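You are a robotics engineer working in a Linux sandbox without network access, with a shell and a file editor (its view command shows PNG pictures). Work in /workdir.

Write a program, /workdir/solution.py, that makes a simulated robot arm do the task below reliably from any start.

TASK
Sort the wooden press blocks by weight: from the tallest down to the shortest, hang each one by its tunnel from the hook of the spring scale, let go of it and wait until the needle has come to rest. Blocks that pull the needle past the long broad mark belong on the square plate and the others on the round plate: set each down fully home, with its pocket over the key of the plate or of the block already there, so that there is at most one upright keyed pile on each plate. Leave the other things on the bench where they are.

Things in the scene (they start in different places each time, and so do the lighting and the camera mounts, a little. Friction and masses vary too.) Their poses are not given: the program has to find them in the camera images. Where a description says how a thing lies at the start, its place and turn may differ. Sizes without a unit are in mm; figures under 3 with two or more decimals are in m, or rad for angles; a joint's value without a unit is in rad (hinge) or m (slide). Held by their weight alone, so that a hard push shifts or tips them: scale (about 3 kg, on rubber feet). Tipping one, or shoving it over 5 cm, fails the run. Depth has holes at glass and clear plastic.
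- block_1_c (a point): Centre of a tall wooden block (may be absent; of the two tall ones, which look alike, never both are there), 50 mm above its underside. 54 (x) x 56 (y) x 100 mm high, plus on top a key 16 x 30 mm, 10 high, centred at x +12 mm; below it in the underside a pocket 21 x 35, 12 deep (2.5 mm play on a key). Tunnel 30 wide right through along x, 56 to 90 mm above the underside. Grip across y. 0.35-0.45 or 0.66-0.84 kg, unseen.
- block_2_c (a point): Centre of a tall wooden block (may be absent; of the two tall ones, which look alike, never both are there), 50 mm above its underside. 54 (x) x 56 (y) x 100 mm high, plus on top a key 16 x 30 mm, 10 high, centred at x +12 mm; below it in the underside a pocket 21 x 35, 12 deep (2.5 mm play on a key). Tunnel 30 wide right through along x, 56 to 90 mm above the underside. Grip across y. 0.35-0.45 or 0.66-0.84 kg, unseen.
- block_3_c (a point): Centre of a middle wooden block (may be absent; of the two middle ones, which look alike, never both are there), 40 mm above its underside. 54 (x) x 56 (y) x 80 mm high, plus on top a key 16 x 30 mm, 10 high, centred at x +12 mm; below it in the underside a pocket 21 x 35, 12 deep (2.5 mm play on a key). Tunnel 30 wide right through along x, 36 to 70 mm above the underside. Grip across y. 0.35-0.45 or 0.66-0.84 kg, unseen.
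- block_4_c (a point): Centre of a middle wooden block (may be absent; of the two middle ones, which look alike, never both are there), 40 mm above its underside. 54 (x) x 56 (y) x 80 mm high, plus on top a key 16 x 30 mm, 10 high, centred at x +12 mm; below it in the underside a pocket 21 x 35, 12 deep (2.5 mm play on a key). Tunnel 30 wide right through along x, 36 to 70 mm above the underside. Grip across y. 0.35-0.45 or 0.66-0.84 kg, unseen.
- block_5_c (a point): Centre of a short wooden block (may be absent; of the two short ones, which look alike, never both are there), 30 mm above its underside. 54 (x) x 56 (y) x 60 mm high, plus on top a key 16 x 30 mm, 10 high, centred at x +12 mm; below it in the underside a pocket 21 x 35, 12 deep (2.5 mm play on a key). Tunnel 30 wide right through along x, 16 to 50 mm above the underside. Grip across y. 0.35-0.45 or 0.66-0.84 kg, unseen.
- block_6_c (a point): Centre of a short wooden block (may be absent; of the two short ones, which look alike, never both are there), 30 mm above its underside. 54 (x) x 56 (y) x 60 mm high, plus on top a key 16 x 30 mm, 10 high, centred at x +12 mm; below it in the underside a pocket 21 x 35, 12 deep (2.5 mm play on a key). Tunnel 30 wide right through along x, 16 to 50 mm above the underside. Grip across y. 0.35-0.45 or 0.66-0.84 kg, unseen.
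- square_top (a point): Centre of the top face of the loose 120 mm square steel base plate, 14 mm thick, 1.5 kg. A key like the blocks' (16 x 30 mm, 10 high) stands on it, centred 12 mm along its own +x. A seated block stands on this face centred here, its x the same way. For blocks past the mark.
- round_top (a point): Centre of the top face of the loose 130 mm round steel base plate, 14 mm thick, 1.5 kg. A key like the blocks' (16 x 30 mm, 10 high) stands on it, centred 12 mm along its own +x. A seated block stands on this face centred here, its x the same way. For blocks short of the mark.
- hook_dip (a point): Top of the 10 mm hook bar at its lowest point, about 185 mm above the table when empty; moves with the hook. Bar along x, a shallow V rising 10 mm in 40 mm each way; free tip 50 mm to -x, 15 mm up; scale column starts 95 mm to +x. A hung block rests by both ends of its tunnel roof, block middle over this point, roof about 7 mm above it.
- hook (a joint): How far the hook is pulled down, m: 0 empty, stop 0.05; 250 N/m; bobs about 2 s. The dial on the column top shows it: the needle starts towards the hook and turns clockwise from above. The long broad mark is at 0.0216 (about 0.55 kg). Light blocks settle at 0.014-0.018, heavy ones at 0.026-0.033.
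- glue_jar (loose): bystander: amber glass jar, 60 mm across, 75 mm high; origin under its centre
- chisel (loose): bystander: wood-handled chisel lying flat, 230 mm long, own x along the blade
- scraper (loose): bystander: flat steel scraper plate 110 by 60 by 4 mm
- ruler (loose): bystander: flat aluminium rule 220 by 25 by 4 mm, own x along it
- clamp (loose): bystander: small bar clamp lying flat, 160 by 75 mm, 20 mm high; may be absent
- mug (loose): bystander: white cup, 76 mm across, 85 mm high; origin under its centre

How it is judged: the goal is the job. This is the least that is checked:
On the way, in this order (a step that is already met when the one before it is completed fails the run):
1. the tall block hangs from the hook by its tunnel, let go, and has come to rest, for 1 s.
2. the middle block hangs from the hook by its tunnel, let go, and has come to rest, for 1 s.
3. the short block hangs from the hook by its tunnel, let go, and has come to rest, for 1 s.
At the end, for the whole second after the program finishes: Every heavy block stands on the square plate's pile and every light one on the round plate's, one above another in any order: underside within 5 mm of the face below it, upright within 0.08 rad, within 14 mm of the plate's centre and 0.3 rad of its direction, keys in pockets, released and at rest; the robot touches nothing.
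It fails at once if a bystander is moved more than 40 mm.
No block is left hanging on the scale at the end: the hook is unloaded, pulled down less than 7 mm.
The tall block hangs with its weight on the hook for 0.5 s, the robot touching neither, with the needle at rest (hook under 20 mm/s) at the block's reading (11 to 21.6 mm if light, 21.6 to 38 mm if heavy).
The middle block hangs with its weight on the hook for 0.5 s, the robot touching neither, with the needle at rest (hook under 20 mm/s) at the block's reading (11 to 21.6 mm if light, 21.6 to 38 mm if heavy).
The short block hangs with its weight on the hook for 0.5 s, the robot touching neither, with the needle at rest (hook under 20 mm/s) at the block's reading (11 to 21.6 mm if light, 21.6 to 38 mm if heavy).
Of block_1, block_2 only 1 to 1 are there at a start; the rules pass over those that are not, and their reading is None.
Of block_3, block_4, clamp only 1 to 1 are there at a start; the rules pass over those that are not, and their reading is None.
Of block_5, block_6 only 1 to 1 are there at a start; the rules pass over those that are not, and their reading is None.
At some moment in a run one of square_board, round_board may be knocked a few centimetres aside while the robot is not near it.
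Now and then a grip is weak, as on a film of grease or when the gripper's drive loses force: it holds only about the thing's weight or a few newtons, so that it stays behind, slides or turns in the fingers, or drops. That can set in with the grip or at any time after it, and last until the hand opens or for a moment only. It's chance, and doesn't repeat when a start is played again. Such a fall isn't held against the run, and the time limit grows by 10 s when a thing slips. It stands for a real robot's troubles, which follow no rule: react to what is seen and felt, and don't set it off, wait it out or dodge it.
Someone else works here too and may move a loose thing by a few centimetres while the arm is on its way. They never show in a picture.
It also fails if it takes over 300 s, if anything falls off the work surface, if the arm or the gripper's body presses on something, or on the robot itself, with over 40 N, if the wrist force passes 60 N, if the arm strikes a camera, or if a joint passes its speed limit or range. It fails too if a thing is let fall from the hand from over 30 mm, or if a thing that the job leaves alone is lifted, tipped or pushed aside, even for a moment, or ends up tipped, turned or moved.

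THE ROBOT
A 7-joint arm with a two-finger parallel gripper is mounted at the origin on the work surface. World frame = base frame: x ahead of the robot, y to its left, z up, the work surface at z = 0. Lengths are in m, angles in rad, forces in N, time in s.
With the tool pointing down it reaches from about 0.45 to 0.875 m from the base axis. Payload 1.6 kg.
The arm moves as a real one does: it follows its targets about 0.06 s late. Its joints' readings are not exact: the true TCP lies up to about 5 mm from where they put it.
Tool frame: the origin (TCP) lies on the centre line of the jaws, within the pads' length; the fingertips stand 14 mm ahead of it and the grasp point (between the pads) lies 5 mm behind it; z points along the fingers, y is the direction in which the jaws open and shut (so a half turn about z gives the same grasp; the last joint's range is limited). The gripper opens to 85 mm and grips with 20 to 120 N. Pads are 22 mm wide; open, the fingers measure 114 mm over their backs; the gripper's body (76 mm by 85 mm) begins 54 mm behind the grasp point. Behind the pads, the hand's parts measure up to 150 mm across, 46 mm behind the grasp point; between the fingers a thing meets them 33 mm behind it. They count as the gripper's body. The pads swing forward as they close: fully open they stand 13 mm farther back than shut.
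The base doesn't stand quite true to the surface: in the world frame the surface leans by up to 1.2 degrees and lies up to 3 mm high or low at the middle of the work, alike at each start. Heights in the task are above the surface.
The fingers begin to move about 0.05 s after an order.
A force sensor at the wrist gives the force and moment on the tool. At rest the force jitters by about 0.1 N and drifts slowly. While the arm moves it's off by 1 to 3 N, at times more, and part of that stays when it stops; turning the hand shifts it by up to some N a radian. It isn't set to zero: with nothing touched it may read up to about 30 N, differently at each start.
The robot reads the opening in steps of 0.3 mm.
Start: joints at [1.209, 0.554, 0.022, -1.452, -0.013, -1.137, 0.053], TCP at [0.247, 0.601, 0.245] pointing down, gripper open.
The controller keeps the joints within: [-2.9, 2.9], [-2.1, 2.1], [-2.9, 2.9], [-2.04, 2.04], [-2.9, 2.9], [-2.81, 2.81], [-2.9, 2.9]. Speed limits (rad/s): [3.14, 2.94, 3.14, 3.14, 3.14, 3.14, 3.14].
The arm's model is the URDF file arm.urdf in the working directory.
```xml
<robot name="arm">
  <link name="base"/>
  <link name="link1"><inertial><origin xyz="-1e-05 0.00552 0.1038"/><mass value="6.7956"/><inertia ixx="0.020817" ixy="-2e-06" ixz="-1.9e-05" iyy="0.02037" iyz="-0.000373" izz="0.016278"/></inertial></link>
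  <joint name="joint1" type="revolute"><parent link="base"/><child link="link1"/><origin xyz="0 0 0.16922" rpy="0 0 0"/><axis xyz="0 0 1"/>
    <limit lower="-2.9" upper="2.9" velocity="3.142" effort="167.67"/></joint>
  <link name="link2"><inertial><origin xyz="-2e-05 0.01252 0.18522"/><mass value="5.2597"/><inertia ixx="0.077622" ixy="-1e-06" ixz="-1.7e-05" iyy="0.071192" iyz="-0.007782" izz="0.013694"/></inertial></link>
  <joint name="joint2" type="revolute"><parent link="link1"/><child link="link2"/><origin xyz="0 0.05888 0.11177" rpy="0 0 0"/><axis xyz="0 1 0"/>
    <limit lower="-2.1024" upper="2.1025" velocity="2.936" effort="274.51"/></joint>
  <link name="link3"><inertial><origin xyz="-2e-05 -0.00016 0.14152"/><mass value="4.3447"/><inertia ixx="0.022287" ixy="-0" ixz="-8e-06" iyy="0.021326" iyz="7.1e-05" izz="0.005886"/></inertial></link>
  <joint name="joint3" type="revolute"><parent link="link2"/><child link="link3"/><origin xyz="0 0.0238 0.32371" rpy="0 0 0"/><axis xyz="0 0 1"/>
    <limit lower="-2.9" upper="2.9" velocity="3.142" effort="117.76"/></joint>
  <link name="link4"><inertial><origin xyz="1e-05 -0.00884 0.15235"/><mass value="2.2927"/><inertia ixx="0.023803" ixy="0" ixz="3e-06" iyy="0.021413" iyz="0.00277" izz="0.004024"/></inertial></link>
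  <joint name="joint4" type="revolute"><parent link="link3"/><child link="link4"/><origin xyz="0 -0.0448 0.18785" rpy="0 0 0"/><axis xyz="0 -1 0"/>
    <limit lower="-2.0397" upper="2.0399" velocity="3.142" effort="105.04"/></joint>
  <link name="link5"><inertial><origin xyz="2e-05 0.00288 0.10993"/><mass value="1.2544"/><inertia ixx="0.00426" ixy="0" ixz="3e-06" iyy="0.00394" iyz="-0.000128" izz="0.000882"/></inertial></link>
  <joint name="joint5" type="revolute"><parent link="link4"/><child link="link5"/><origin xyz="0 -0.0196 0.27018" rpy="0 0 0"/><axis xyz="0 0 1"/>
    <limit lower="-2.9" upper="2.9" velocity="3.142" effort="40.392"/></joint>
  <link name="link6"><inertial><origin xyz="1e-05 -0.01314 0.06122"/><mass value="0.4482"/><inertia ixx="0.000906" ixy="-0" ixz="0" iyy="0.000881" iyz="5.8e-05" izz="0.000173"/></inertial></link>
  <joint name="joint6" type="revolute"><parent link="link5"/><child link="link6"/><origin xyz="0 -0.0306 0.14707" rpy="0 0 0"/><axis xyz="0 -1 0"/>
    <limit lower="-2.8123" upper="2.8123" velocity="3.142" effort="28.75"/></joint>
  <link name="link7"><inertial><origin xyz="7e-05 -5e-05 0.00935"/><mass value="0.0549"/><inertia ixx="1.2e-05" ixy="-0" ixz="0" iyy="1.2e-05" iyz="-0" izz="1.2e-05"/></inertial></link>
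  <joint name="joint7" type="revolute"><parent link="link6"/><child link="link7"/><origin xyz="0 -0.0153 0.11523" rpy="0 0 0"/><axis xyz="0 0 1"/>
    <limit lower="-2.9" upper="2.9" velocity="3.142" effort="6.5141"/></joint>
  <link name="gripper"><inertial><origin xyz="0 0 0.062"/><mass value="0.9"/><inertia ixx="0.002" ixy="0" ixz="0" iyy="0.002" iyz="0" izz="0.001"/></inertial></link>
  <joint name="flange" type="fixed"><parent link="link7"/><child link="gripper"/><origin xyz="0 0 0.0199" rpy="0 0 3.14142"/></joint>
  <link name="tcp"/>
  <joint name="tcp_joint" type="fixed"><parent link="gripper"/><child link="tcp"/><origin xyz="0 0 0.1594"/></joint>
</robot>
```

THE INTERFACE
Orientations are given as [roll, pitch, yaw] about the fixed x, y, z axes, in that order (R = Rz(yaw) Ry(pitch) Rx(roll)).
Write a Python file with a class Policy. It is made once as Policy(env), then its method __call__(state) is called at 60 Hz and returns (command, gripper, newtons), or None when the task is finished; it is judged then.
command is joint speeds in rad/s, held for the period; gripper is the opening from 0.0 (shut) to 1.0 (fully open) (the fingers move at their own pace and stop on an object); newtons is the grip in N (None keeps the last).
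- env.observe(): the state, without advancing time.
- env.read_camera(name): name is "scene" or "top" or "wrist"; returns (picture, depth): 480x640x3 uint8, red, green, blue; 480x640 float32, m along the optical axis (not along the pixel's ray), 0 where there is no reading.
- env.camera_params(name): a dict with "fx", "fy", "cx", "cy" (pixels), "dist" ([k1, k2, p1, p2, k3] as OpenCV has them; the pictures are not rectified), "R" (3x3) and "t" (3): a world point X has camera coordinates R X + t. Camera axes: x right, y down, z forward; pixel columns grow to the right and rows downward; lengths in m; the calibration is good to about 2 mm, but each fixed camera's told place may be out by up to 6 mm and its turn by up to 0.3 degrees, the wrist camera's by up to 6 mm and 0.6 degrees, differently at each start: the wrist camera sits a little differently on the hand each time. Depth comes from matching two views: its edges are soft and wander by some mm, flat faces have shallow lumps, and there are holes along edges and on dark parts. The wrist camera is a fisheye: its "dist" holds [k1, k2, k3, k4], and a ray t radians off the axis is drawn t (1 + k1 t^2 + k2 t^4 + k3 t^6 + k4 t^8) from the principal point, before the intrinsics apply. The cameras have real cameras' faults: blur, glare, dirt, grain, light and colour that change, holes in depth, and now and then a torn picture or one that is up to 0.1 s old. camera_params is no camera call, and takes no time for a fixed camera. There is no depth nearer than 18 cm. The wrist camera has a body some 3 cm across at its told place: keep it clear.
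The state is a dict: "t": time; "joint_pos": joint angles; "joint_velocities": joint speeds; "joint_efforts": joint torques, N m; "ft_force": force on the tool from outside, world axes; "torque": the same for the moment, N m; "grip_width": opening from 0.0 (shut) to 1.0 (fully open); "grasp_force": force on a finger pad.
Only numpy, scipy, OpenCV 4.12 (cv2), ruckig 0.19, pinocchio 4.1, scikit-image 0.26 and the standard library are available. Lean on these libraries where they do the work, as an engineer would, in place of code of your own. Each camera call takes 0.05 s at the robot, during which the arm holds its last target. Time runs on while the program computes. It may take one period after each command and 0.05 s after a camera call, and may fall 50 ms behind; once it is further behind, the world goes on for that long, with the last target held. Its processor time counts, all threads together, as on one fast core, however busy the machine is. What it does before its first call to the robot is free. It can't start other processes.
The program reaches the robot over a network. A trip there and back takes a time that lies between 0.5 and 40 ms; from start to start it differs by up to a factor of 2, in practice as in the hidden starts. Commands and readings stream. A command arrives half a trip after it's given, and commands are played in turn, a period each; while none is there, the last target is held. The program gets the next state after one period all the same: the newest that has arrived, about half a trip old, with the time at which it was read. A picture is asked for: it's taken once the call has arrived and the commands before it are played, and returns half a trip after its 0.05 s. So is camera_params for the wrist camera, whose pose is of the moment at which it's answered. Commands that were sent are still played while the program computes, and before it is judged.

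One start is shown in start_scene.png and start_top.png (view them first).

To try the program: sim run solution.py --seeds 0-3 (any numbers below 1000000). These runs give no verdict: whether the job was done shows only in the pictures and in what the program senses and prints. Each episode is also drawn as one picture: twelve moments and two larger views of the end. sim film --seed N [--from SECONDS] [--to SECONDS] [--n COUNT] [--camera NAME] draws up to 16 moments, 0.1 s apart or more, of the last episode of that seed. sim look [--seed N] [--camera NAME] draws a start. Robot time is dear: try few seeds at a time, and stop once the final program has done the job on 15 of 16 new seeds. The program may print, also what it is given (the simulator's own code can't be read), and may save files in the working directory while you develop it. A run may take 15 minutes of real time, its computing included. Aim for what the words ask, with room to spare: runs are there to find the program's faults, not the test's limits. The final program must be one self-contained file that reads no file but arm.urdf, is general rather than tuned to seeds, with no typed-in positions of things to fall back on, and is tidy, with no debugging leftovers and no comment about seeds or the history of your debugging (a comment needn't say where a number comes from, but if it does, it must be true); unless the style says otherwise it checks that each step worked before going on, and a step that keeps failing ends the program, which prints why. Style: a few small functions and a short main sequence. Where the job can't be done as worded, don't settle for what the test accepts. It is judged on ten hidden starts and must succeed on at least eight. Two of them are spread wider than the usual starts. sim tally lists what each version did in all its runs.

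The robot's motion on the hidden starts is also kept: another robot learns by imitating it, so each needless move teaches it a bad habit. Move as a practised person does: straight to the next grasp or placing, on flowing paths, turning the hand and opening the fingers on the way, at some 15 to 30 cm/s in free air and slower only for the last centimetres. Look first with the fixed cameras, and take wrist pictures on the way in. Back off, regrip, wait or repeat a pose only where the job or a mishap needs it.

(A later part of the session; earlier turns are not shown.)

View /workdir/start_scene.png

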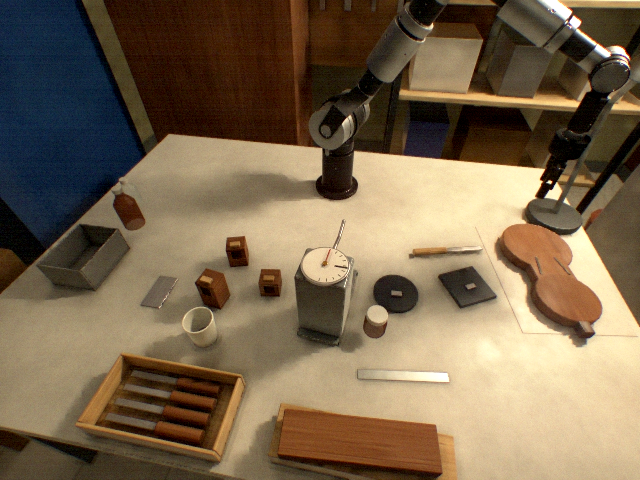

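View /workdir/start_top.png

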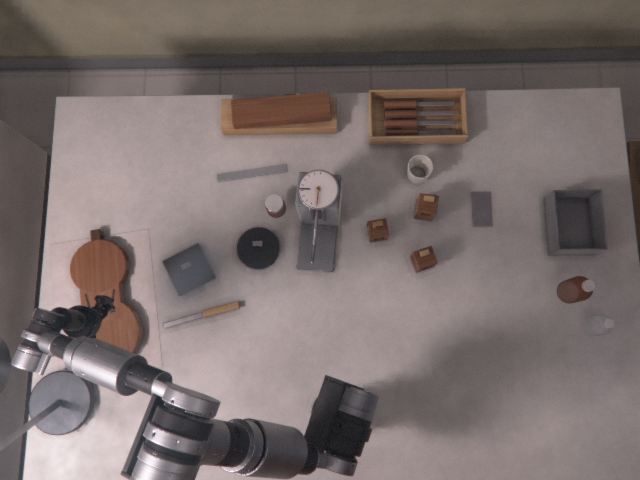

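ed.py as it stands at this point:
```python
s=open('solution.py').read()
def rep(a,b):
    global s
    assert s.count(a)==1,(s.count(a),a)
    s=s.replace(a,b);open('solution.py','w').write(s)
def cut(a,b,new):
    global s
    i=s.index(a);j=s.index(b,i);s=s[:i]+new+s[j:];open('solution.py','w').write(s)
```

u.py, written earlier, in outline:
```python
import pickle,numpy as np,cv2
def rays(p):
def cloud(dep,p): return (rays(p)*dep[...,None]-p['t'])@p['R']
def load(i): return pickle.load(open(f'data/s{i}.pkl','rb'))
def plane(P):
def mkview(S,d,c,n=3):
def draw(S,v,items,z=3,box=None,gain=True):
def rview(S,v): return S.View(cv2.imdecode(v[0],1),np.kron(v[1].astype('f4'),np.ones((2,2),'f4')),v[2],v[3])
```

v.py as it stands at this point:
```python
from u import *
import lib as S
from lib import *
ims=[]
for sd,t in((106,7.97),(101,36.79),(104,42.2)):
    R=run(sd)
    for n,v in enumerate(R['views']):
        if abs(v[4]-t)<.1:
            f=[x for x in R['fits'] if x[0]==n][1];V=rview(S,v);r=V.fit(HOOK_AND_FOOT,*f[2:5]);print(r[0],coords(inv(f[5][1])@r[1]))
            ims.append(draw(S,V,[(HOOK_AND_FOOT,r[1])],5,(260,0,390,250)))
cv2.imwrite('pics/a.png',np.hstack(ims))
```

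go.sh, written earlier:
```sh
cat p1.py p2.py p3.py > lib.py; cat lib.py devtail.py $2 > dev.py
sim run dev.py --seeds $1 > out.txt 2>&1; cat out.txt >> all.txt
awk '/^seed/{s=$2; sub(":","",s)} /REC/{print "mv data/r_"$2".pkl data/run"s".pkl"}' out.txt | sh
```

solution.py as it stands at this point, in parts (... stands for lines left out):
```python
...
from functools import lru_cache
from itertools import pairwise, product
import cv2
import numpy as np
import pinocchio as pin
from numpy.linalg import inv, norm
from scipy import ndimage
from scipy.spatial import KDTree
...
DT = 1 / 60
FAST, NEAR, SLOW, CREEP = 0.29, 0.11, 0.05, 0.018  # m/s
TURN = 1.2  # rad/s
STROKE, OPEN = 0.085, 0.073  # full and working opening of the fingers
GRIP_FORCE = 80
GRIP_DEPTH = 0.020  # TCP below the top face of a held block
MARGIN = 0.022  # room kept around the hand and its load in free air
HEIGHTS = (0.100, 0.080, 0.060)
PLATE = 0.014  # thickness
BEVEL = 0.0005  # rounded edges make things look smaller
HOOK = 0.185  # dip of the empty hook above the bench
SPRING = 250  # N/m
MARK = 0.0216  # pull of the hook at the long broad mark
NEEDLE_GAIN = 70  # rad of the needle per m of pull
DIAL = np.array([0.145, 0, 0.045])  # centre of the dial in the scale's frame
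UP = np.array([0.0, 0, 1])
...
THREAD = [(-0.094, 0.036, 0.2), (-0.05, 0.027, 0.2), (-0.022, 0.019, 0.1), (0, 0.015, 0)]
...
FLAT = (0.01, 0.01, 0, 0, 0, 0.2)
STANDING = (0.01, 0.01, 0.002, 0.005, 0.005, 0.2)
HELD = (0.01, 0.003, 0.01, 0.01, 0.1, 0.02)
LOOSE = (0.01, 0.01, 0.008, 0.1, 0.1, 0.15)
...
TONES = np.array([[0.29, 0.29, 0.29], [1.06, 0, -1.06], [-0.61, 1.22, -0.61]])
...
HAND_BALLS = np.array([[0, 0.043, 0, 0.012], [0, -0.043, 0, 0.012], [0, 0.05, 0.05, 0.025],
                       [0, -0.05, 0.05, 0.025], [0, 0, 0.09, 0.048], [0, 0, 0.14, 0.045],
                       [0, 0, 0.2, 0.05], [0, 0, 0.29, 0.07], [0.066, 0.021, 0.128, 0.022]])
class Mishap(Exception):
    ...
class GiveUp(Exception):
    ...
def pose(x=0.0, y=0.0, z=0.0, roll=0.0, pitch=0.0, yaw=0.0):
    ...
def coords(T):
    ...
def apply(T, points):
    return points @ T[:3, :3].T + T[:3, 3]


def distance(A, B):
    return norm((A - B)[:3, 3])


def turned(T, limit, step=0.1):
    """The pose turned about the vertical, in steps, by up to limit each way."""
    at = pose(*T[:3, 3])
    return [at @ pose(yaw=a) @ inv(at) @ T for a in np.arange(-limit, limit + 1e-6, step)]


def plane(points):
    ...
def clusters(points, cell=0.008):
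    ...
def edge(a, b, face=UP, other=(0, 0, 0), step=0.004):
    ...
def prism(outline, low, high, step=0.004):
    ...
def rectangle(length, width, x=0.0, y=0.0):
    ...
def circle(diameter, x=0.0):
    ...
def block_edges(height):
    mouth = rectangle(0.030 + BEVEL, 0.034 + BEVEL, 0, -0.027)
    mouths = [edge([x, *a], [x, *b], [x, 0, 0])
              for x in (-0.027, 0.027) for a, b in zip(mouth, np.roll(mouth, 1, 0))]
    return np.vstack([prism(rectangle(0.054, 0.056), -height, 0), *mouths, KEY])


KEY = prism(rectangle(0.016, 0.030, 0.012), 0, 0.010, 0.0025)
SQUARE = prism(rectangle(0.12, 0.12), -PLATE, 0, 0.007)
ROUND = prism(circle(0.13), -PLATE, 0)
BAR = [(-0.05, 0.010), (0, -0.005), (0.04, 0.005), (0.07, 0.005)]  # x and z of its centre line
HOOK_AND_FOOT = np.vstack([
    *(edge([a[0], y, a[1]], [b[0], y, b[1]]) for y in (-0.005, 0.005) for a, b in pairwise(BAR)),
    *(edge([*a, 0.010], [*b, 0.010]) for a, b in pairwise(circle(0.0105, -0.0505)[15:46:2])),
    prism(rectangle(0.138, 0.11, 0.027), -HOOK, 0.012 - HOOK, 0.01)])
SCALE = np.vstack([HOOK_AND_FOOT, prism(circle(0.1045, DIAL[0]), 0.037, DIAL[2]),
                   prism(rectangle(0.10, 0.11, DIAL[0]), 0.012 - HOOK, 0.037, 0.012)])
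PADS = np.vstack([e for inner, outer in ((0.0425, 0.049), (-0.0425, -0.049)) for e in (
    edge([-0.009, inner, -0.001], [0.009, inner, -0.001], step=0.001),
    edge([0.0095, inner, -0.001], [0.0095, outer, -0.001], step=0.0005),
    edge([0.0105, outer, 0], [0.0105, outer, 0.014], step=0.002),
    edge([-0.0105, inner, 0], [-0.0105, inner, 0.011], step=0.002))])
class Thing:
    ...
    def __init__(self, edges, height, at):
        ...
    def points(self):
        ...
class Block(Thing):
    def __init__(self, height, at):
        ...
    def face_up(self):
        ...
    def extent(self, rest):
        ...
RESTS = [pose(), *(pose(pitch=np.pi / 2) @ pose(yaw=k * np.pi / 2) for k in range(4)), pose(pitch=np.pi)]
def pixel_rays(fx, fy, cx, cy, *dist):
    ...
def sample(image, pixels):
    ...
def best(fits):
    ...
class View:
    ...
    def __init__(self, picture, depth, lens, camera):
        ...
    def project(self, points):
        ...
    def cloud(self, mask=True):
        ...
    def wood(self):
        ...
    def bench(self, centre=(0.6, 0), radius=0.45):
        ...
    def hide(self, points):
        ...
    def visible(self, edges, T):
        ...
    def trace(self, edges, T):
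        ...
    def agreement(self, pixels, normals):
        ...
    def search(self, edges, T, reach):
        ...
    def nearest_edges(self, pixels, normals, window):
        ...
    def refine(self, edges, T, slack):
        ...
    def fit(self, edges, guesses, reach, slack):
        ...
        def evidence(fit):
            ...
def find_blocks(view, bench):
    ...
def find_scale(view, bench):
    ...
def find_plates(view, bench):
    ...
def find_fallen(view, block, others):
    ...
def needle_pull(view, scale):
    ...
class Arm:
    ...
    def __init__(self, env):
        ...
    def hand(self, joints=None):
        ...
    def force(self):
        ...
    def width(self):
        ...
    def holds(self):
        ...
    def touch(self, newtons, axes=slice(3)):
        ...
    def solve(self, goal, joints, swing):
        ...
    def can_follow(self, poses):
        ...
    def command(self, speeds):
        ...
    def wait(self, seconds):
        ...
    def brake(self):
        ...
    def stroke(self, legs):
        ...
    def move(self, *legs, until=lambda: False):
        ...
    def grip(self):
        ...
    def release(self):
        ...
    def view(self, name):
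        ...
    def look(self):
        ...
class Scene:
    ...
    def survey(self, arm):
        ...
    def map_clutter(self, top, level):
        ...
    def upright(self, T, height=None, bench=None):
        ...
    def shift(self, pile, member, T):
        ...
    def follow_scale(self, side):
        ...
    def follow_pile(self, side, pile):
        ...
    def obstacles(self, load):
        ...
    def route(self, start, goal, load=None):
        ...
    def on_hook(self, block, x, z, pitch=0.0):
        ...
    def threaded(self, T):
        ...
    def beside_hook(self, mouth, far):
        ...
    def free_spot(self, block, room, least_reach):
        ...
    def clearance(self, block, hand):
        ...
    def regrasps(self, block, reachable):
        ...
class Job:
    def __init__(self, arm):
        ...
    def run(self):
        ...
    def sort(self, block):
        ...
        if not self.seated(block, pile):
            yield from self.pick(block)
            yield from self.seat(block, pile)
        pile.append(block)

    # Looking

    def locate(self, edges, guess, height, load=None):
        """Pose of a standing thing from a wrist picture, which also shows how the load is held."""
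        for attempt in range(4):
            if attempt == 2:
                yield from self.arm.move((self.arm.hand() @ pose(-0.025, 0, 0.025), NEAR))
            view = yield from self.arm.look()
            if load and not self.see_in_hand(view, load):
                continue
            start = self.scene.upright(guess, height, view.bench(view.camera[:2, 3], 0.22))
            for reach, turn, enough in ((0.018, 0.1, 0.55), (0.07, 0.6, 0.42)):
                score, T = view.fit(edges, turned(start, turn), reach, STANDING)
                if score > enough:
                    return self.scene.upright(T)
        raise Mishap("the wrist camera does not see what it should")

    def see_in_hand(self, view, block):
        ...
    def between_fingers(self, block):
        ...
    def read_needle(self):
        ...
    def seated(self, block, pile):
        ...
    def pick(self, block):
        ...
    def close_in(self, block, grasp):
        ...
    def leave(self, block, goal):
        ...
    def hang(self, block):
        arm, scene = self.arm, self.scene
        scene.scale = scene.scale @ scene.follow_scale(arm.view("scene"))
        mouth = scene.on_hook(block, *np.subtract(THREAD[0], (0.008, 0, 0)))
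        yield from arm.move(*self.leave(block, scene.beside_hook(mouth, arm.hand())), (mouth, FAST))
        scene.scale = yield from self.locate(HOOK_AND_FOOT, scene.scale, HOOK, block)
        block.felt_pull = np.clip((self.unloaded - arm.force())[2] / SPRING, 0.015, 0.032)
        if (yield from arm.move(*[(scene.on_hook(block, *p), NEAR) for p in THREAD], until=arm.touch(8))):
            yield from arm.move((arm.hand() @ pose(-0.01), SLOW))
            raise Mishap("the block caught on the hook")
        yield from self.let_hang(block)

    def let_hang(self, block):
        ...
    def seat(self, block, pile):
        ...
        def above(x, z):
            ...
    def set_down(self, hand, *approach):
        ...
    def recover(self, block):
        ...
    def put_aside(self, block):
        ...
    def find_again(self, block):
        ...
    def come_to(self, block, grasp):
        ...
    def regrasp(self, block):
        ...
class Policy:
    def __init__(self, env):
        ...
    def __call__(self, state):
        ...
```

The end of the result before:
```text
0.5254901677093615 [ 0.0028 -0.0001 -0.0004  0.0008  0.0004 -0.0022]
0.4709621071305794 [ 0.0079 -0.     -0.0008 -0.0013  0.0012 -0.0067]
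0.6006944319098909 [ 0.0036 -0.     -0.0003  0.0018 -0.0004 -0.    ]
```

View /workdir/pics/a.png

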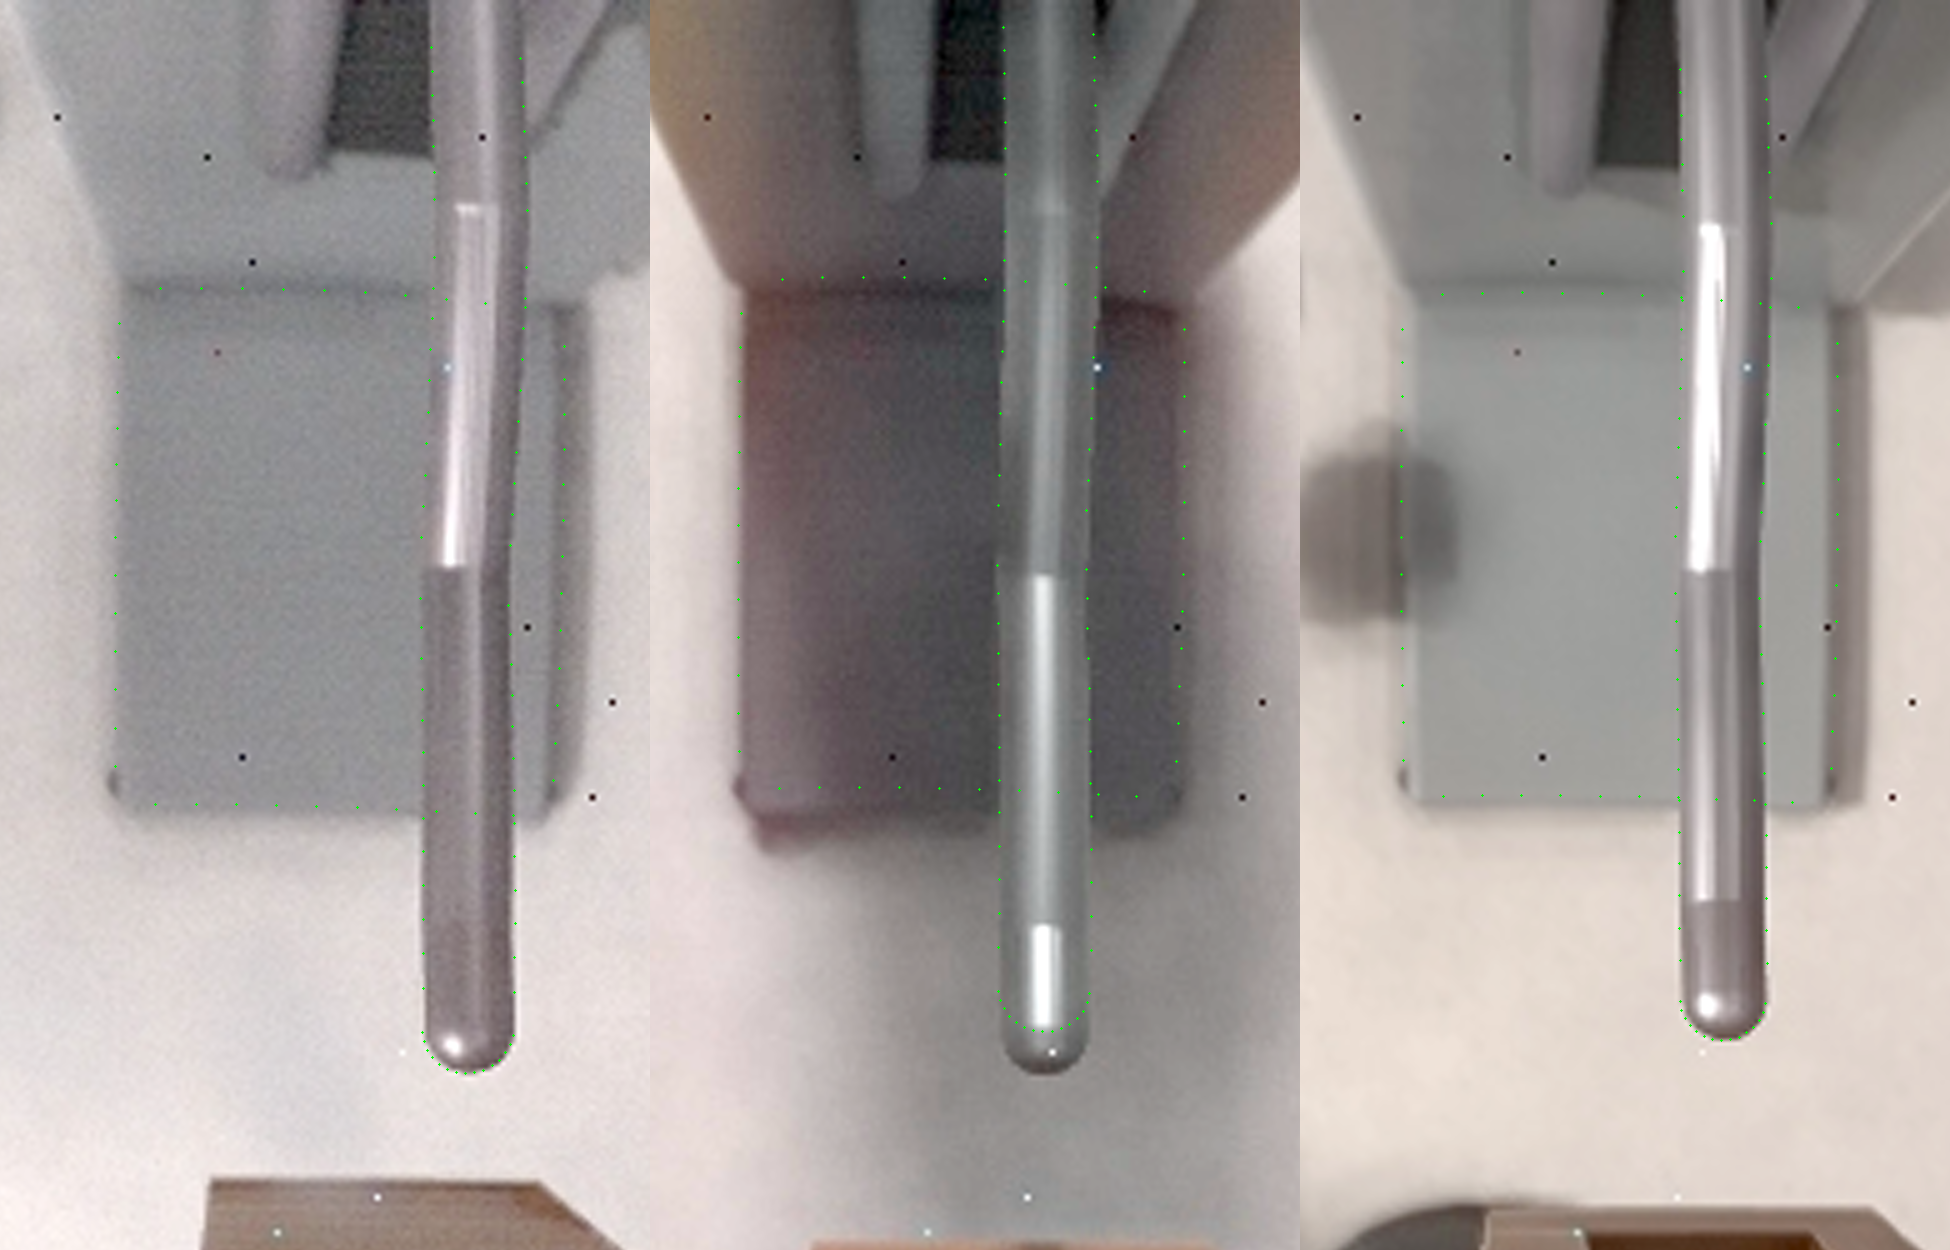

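```bash
cd /workdir; python3 - <<'E'
from ed import *
rep("    prism(rectangle(0.138, 0.11, 0.027), -HOOK","    *(edge([0.096, y, 0.012 - HOOK], [0.096, y, -0.09]) for y in (-0.054, 0.054)),\n    prism(rectangle(0.14, 0.109, 0.025), -HOOK")
rep("for reach, turn, enough in ((0.018, 0.1, 0.55), (0.07, 0.6, 0.42)):\n                score, T = view.fit(edges, turned(start, turn), reach, STANDING)","for reach, turn, enough in ((0.018, 0.1, 0.52), (0.07, 0.6, 0.4)):\n                score, T = view.fit(edges, turned(start, turn, 0.05), reach, STANDING)")
rep("def turned(T, limit, step=0.1)","def turned(T, limit, step)")
E
cp solution.py lib.py; cat > v.py <<'E'
from u import *
import lib as S
from lib import *
for sd in(101,102,104,105,106,107):
    R=run(sd);o=[]
    for f in R['fits']:
        if f[4]==STANDING and len(f[2])==3:
            V=rview(S,R['views'][f[0]]);V.free=np.unpackbits(f[6]).reshape(480,640);h=f[1][:,0,0].max()>.15;E=HOOK_AND_FOOT if h else f[1]
            r=V.fit(E,turned(f[2][1],.1,.05),*f[3:5])
            fs=[V.fit(E,turned(pose(*d)@r[1],.1,.05),*f[3:5]) for d in((.03,0),(-.03,0),(0,.03),(0,-.03))]
            o.append('%s%.2f/%.1f(%.2f)'%('H'*int(h),r[0],1000*coords(inv(f[5][1])@r[1])[0],max([x[0] for x in fs if distance(x[1],r[1])>.004],default=0)))
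    print(sd,*o)
E
python3 v.py
```

```text
101 0.84/-0.0(0.41) H0.58/3.0(0.55) 0.86/-0.0(0.33) 0.83/-0.1(0.31) H0.52/-1.6(0.33) 0.79/-0.0(0.49) 0.87/-0.0(0.34) H0.51/-1.5(0.35) 0.86/-0.0(0.49)
102 0.90/-0.0(0.39) H0.65/1.5(0.45) 0.91/-0.0(0.50) 0.86/-0.1(0.42) H0.68/1.2(0.42) 0.86/-0.0(0.42) 0.81/-0.1(0.37) H0.66/0.6(0.43) 0.81/-0.0(0.48)
104 0.90/-0.1(0.39) H0.64/2.8(0.39) 0.91/-0.0(0.47) 0.83/-0.1(0.43) H0.63/1.8(0.43) 0.89/-0.0(0.52) 0.79/-0.0(0.38) H0.63/3.2(0.52) 0.83/0.0(0.57)
105 0.78/-0.0(0.36) H0.65/1.3(0.58) 0.90/-0.0(0.53) 0.84/-0.0(0.37) H0.67/1.9(0.57) 0.84/0.1(0.52) 0.80/-0.1(0.34) H0.65/1.6(0.56) 0.80/-0.1(0.50)
106 0.65/0.0(0.35) H0.49/2.7(0.37) 0.80/-0.0(0.28) 0.66/-0.1(0.30) H0.47/3.0(0.40) 0.67/0.1(0.42) 0.64/0.1(0.30) H0.49/2.8(0.41) 0.82/-0.0(0.43)
107 0.81/-0.0(0.34) H0.60/3.1(0.42) 0.89/-0.0(0.38) 0.80/-0.1(0.33) H0.59/2.9(0.46) 0.86/-0.0(0.43) 0.88/-0.0(0.47)
```

```bash
cd /workdir; python3 - <<'E'
from ed import *
cut("            for reach, turn, enough in ((0.018","        raise Mishap(\"the wrist camera",'''            score, T = view.fit(edges, turned(start, 0.1, 0.05), 0.02, STANDING)
            if score < sure:
                score, T = best([(score, T), view.fit(edges, turned(start, 0.48, 0.08), 0.075, STANDING)])
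            if score > 0.75 * sure:
                return self.scene.upright(T)
''')
rep("def locate(self, edges, guess, height, load=None):","def locate(self, edges, guess, height, load=None, sure=0.61):")
rep("scene.scale, HOOK, block)","scene.scale, HOOK, block, sure=0.46)")
E
cat > flt.sh <<'E'
grep -v -e 'fit flat' -e 'fit stand 5 0.[5-9]' -e 'held 24 0.[6-9]' -e 'loose 24 ' -e drawn -e ' REC ' out.txt | cut -c1-260
E
time sh go.sh 10-13 inj.py; sh flt.sh
```

```text
seed 10: ran (59.28 s, 3.84 s of it while the program computed)
  peaks (forces smoothed over 0.04 s; joint_speed as a share of its limit): {'wrist_N': 15.48, 'joint_speed': 0.7}; upsets: ['square_board knocked at 17.9 s']
  printed:
    needle at 12.3 mm
    11.30 INJECT 12.8065
    100 mm block: the grip gave way
    13.00 RECOVER 0.0613 0.0 [ 0.4304  0.      0.1895  0.0165  0.0703 -0.2103]
    13.30 fit loose 240 0.2681 [ 0.0024 -0.0038  0.0106  0.0315  0.2983  0.0945]
    13.67 fit loose 240 0.3042 [-0.0089  0.0015 -0.007  -0.0115  0.3156  0.0737]
    14.93 fit loose 540 0.7174 [ 0.2752 -0.0245  0.0174 -2.1149 -1.5344  2.8687]
    16.45 fit loose 540 0.7439 [ 0.2745 -0.0257  0.0166 -2.6489 -1.5207 -2.885 ]
    28.03 fit loose 540 0.8461 [ 0.5206  0.2326  0.0227 -0.897   1.5573 -0.7289]
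    36.16 fit loose 540 0.8197 [0.5283 0.2469 0.0229 0.5799 1.5629 0.8753]
    43.74 fit loose 540 0.8208 [0.5256 0.242  0.0226 1.0747 1.5607 1.3746]
    51.34 fit loose 540 0.822 [0.5331 0.2472 0.0228 0.975  1.562  1.2775]
    stopped: a fallen block could not be stood up
seed 11: stopped at 11.18 s: the arm or the gripper's body pressed on something with over 40 N (arm wrist1 on scale_c1) (11.18 s, 1.72 s of it while the program computed)
  peaks (forces smoothed over 0.04 s; joint_speed as a share of its limit): {'wrist_N': 7.97, 'joint_speed': 0.34}
  printed:
    5.14 INJECT 6.2227
    100 mm block: the grip gave way
    6.42 RECOVER 0.0613 0.0 [ 0.3828  0.0005  0.1931 -0.0006  0.0431  0.1705]
    6.72 fit loose 240 0.1084 [ 0.0006 -0.0045  0.0261 -0.0129  0.3441 -0.1293]
    7.08 fit loose 240 0.1155 [-0.0076  0.0029 -0.0104  0.0029  0.4195 -0.0305]
    8.31 fit loose 540 0.7504 [ 0.1944  0.0066  0.0225 -1.5692  0.0017  1.3431]
    9.89 fit loose 540 0.7443 [ 0.1913  0.004   0.0171 -3.12   -1.5404  2.9234]
seed 12: ran (21.97 s, 3.01 s of it while the program computed)
  peaks (forces smoothed over 0.04 s; joint_speed as a share of its limit): {'wrist_N': 5.15, 'joint_speed': 0.36}; upsets: ['square_board knocked at 16.7 s']
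  printed:
    needle at 15.4 mm
    13.13 INJECT 14.2463
    100 mm block: the grip gave way
    14.35 RECOVER 0.0603 0.0 [ 0.5227  0.1108  0.21   -0.0081  0.1775 -0.1405]
    14.73 fit loose 240 0.1984 [ 0.0091  0.0083  0.0127  0.001   0.3417 -0.0124]
    15.11 fit loose 240 0.1885 [ 0.0092  0.0084  0.0144 -0.003   0.388  -0.0065]
    16.48 fit loose 540 0.7168 [ 0.5542  0.1288  0.0425  1.5484  0.018  -2.053 ]
    17.80 fit loose 540 0.3576 [ 0.56    0.138   0.0354  1.8241  1.3948 -1.7578]
    17.80 fit loose 540 0.6347 [ 0.587   0.1283 -0.0271 -3.0838  0.1055 -1.9985]
    19.36 fit loose 540 0.4876 [0.6407 0.0804 0.0408 2.5643 1.4951 1.9056]
    19.36 fit loose 540 0.6772 [ 0.5973  0.1258 -0.0239  3.0874  0.1398 -2.1011]
    19.36 fit loose 540 0.1757 [ 0.8923  0.3343 -0.0414 -3.0901 -0.0434 -0.0335]
    stopped: a lost block was not found again
seed 13: ran (83.33 s, 3.53 s of it while the program computed)
  peaks (forces smoothed over 0.04 s; joint_speed as a share of its limit): {'wrist_N': 13.25, 'joint_speed': 0.59}; upsets: ['scale was moved 32 mm at 2.8 s', 'square_board knocked at 54.6 s']
  printed:
    needle at 12.6 mm
    12.15 fit loose 240 0.728 [ 0.0001  0.0002  0.0207 -0.0192  0.0172  0.0057]
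    16.77 SEAT [-0.0001 -0.0006  0.0001 -0.005  -0.0099  0.0141]
    needle at 25.1 mm
    25.93 fit loose 240 0.7165 [-0.0008  0.0002  0.0197 -0.0238  0.0238  0.0044]
    26.43 INJECT 28.495
    80 mm block: the grip gave way
    28.71 RECOVER 0.0613 0.0 [ 0.4269  0.2358  0.2056  0.0326  0.028  -0.3379]
    28.99 fit loose 240 0.2559 [ 0.0112  0.0045  0.0288 -0.0048  0.2509 -0.0419]
    29.36 fit loose 240 0.2552 [ 0.0124  0.0079  0.0284 -0.0188  0.2372 -0.117 ]
    31.12 fit loose 540 0.736 [ 0.2433  0.1434  0.018  -1.5951  0.0419  2.2124]
    32.71 fit loose 540 0.7354 [0.2297 0.1356 0.0172 3.1098 1.5563 0.5937]
    44.83 fit loose 540 0.8221 [ 0.3476  0.5204  0.0207  1.3616 -1.5492  2.8453]
    57.71 fit loose 540 0.8947 [ 0.359   0.5113  0.0742 -0.0229 -0.0072  1.3648]
    63.41 fit stand 5 0.182 [-0.0076 -0.0051  0.0003  0.0024  0.0004  0.1276]
    63.41 fit stand 13 0.8473 [-0.0223  0.075  -0.0014  0.0033 -0.0005  0.2438]
    66.47 SEAT [ 0.0005  0.      0.0008 -0.0028  0.0021  0.0077]
    needle at 13.7 mm
    81.21 SEAT [-0.0008 -0.0005 -0.0011 -0.006   0.0052  0.0034]
4 run
mv: cannot stat 'data/r_022152.pkl': No such file or directory

real	3m51.279s
user	0m0.068s
sys	0m0.074s
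```

```bash
cd /workdir; cat > off.py <<'E'
from u import *
import solution as S
from solution import *
class Env:
    def __init__(s,d): s.d=d
    def observe(s): return s.d['state']
    def camera_params(s,n): return s.d[n+'_p']
    def read_camera(s,n): return s.d[n][0]
def build(sd):
    R=run(sd);arm=Arm(Env(load(0)));V=dict(zip(('top','scene','wrist'),R['views'][:3]));arm.view=lambda n:rview(S,V[n])
    sc=Scene();list(sc.survey(arm));return R,arm,sc
def at(R,arm,t):
    L=np.array(R['log']);r=L[np.searchsorted(L[:,0],t)];arm.target=r[8:15].copy();arm.state=dict(arm.state,joint_pos=r[1:8])
E
cat > v.py <<'E'
from off import *
R,arm,sc=build(10);at(R,arm,36.1);b=sc.blocks[0];b.pose=pose(0.5283,0.2469,0.0229,0.5799,1.5629,0.8753);print(coords(sc.scale),[coords(p[0].pose) for p in sc.piles],coords(b.face_up()))
def rc(p): o=arm.can_follow(p);print('take',coords(p[0]),o);return o
for t,p in sc.regrasps(b,rc)[:25]: print(coords(t),coords(p),arm.can_follow([t,p]),round(sc.clearance(b,p),3))
E
python3 v.py; sim film --seed 11 --from 8 --to 11.2 --n 6 --camera top
```

```bash
cd /workdir; cp $(ls -t pics/film_*_11.png | head -1) pics/b.png
```

View /workdir/pics/b.png

```text
[ 0.5161 -0.0906  0.183   0.0057 -0.0203 -0.1305] [array([ 0.4817,  0.0635,  0.0114,  0.0031, -0.0207, -0.2793]), array([ 0.4091,  0.3818,  0.0109, -0.0026, -0.021 ,  0.5405])] [ 0.4805  0.2323  0.0226  0.0043 -0.0066  0.2954]
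take [0.511  0.2416 0.0318 0.0047 0.3934 0.2972] True
take [ 0.511   0.2416  0.0318 -0.0047 -0.3934 -2.8444] True
take [ 0.4804  0.2323  0.0316  0.0043 -0.0066  0.2954] True
take [ 0.4804  0.2323  0.0316 -0.0043  0.0066 -2.8462] True
take [ 0.4498  0.223   0.0314 -0.0063  0.8066 -2.8507] False
take [ 0.4498  0.223   0.0314  0.0063 -0.8066  0.2909] False
take [ 0.4498  0.223   0.0314 -0.0047  0.4066 -2.848 ] True
take [ 0.4498  0.223   0.0314  0.0047 -0.4066  0.2936] True
take [ 0.4804  0.2323  0.0316 -0.0043  0.0066 -2.8462] True
take [ 0.4804  0.2323  0.0316  0.0043 -0.0066  0.2954] True
[ 0.4804  0.2323  0.0316  0.0043 -0.0066  0.2954] [ 0.4776  0.2268  0.0341 -0.0033 -0.0209  0.3   ] True 0.055
[ 0.4498  0.223   0.0314  0.0047 -0.4066  0.2936] [ 0.446   0.2218  0.0335 -0.0003 -0.4211  0.1585] True 0.049
[ 0.4804  0.2323  0.0316  0.0043 -0.0066  0.2954] [ 0.4776  0.2268  0.0341 -0.0003 -0.0211  0.1584] True 0.055
[ 0.4804  0.2323  0.0316  0.0043 -0.0066  0.2954] [ 0.4776  0.2268  0.0341 -0.0065 -0.0201  0.4584] True 0.052
[ 0.4498  0.223   0.0314  0.0047 -0.4066  0.2936] [ 0.4489  0.2126  0.0335 -0.0071 -0.4201  0.4612] False 0.045
[ 0.4804  0.2323  0.0316  0.0043 -0.0066  0.2954] [ 0.4776  0.2268  0.0341  0.003  -0.0209 -0.0001] True 0.056
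[ 0.4804  0.2323  0.0316  0.0043 -0.0066  0.2954] [ 0.4776  0.2268  0.0341 -0.0093 -0.019   0.6001] True 0.047
[ 0.4804  0.2323  0.0316  0.0043 -0.0066  0.2954] [ 0.4776  0.2268  0.0341  0.006  -0.0203 -0.1417] True 0.055
[ 0.4498  0.223   0.0314  0.0047 -0.4066  0.2936] [ 0.4459  0.2313  0.0335  0.0065 -0.4202 -0.1442] True 0.06
[ 0.4804  0.2323  0.0316  0.0043 -0.0066  0.2954] [ 0.4776  0.2268  0.0341 -0.0122 -0.0173  0.7585] True 0.041
[ 0.4498  0.223   0.0314  0.0047 -0.4066  0.2936] [ 0.4544  0.2048  0.0336 -0.0133 -0.4172  0.7637] True 0.045
[ 0.4804  0.2323  0.0316  0.0043 -0.0066  0.2954] [ 0.4776  0.2268  0.0341 -0.0145 -0.0154  0.9001] True 0.036
[ 0.4804  0.2323  0.0316  0.0043 -0.0066  0.2954] [ 0.4776  0.2268  0.0341  0.0088 -0.0192 -0.2833] True 0.055
[ 0.4804  0.2323  0.0316  0.0043 -0.0066  0.2954] [ 0.4776  0.2268  0.0341 -0.0167 -0.0129  1.0585] True 0.033
[ 0.4498  0.223   0.0314  0.0047 -0.4066  0.2936] [ 0.4619  0.1989  0.0337 -0.0183 -0.4128  1.0656] True 0.047
[0.511  0.2416 0.0318 0.0047 0.3934 0.2972] [ 0.5082  0.2363  0.0348 -0.0035  0.3791  0.2986] True 0.012
[0.511  0.2416 0.0318 0.0047 0.3934 0.2972] [0.5096 0.2268 0.0348 0.0033 0.3791 0.0012] True 0.015
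[ 0.4804  0.2323  0.0316  0.0043 -0.0066  0.2954] [ 0.4776  0.2268  0.0341  0.0117 -0.0176 -0.4417] True 0.057
[ 0.4498  0.223   0.0314  0.0047 -0.4066  0.2936] [ 0.4487  0.2405  0.0336  0.0128 -0.4176 -0.4467] True 0.067
[0.511  0.2416 0.0318 0.0047 0.3934 0.2972] [ 0.504   0.2449  0.0347 -0.01    0.381   0.5962] True 0.009
[ 0.4804  0.2323  0.0316  0.0043 -0.0066  0.2954] [ 0.4776  0.2268  0.0341 -0.0184 -0.0104  1.2001] True 0.031
[ 0.4804  0.2323  0.0316  0.0043 -0.0066  0.2954] [ 0.4776  0.2268  0.0341  0.014  -0.0158 -0.5833] True 0.06
[0.511  0.2416 0.0318 0.0047 0.3934 0.2972] [ 0.4975  0.2519  0.0346 -0.0156  0.3846  0.894 ] True 0.022
[0.511  0.2416 0.0318 0.0047 0.3934 0.2972] [ 0.5083  0.2179  0.0348  0.0094  0.3808 -0.2796] True 0.012
[ 0.4804  0.2323  0.0316  0.0043 -0.0066  0.2954] [ 0.4776  0.2268  0.0341 -0.0198 -0.0074  1.3584] True 0.03
picture: /workdir/pics/part_3_11.png
```

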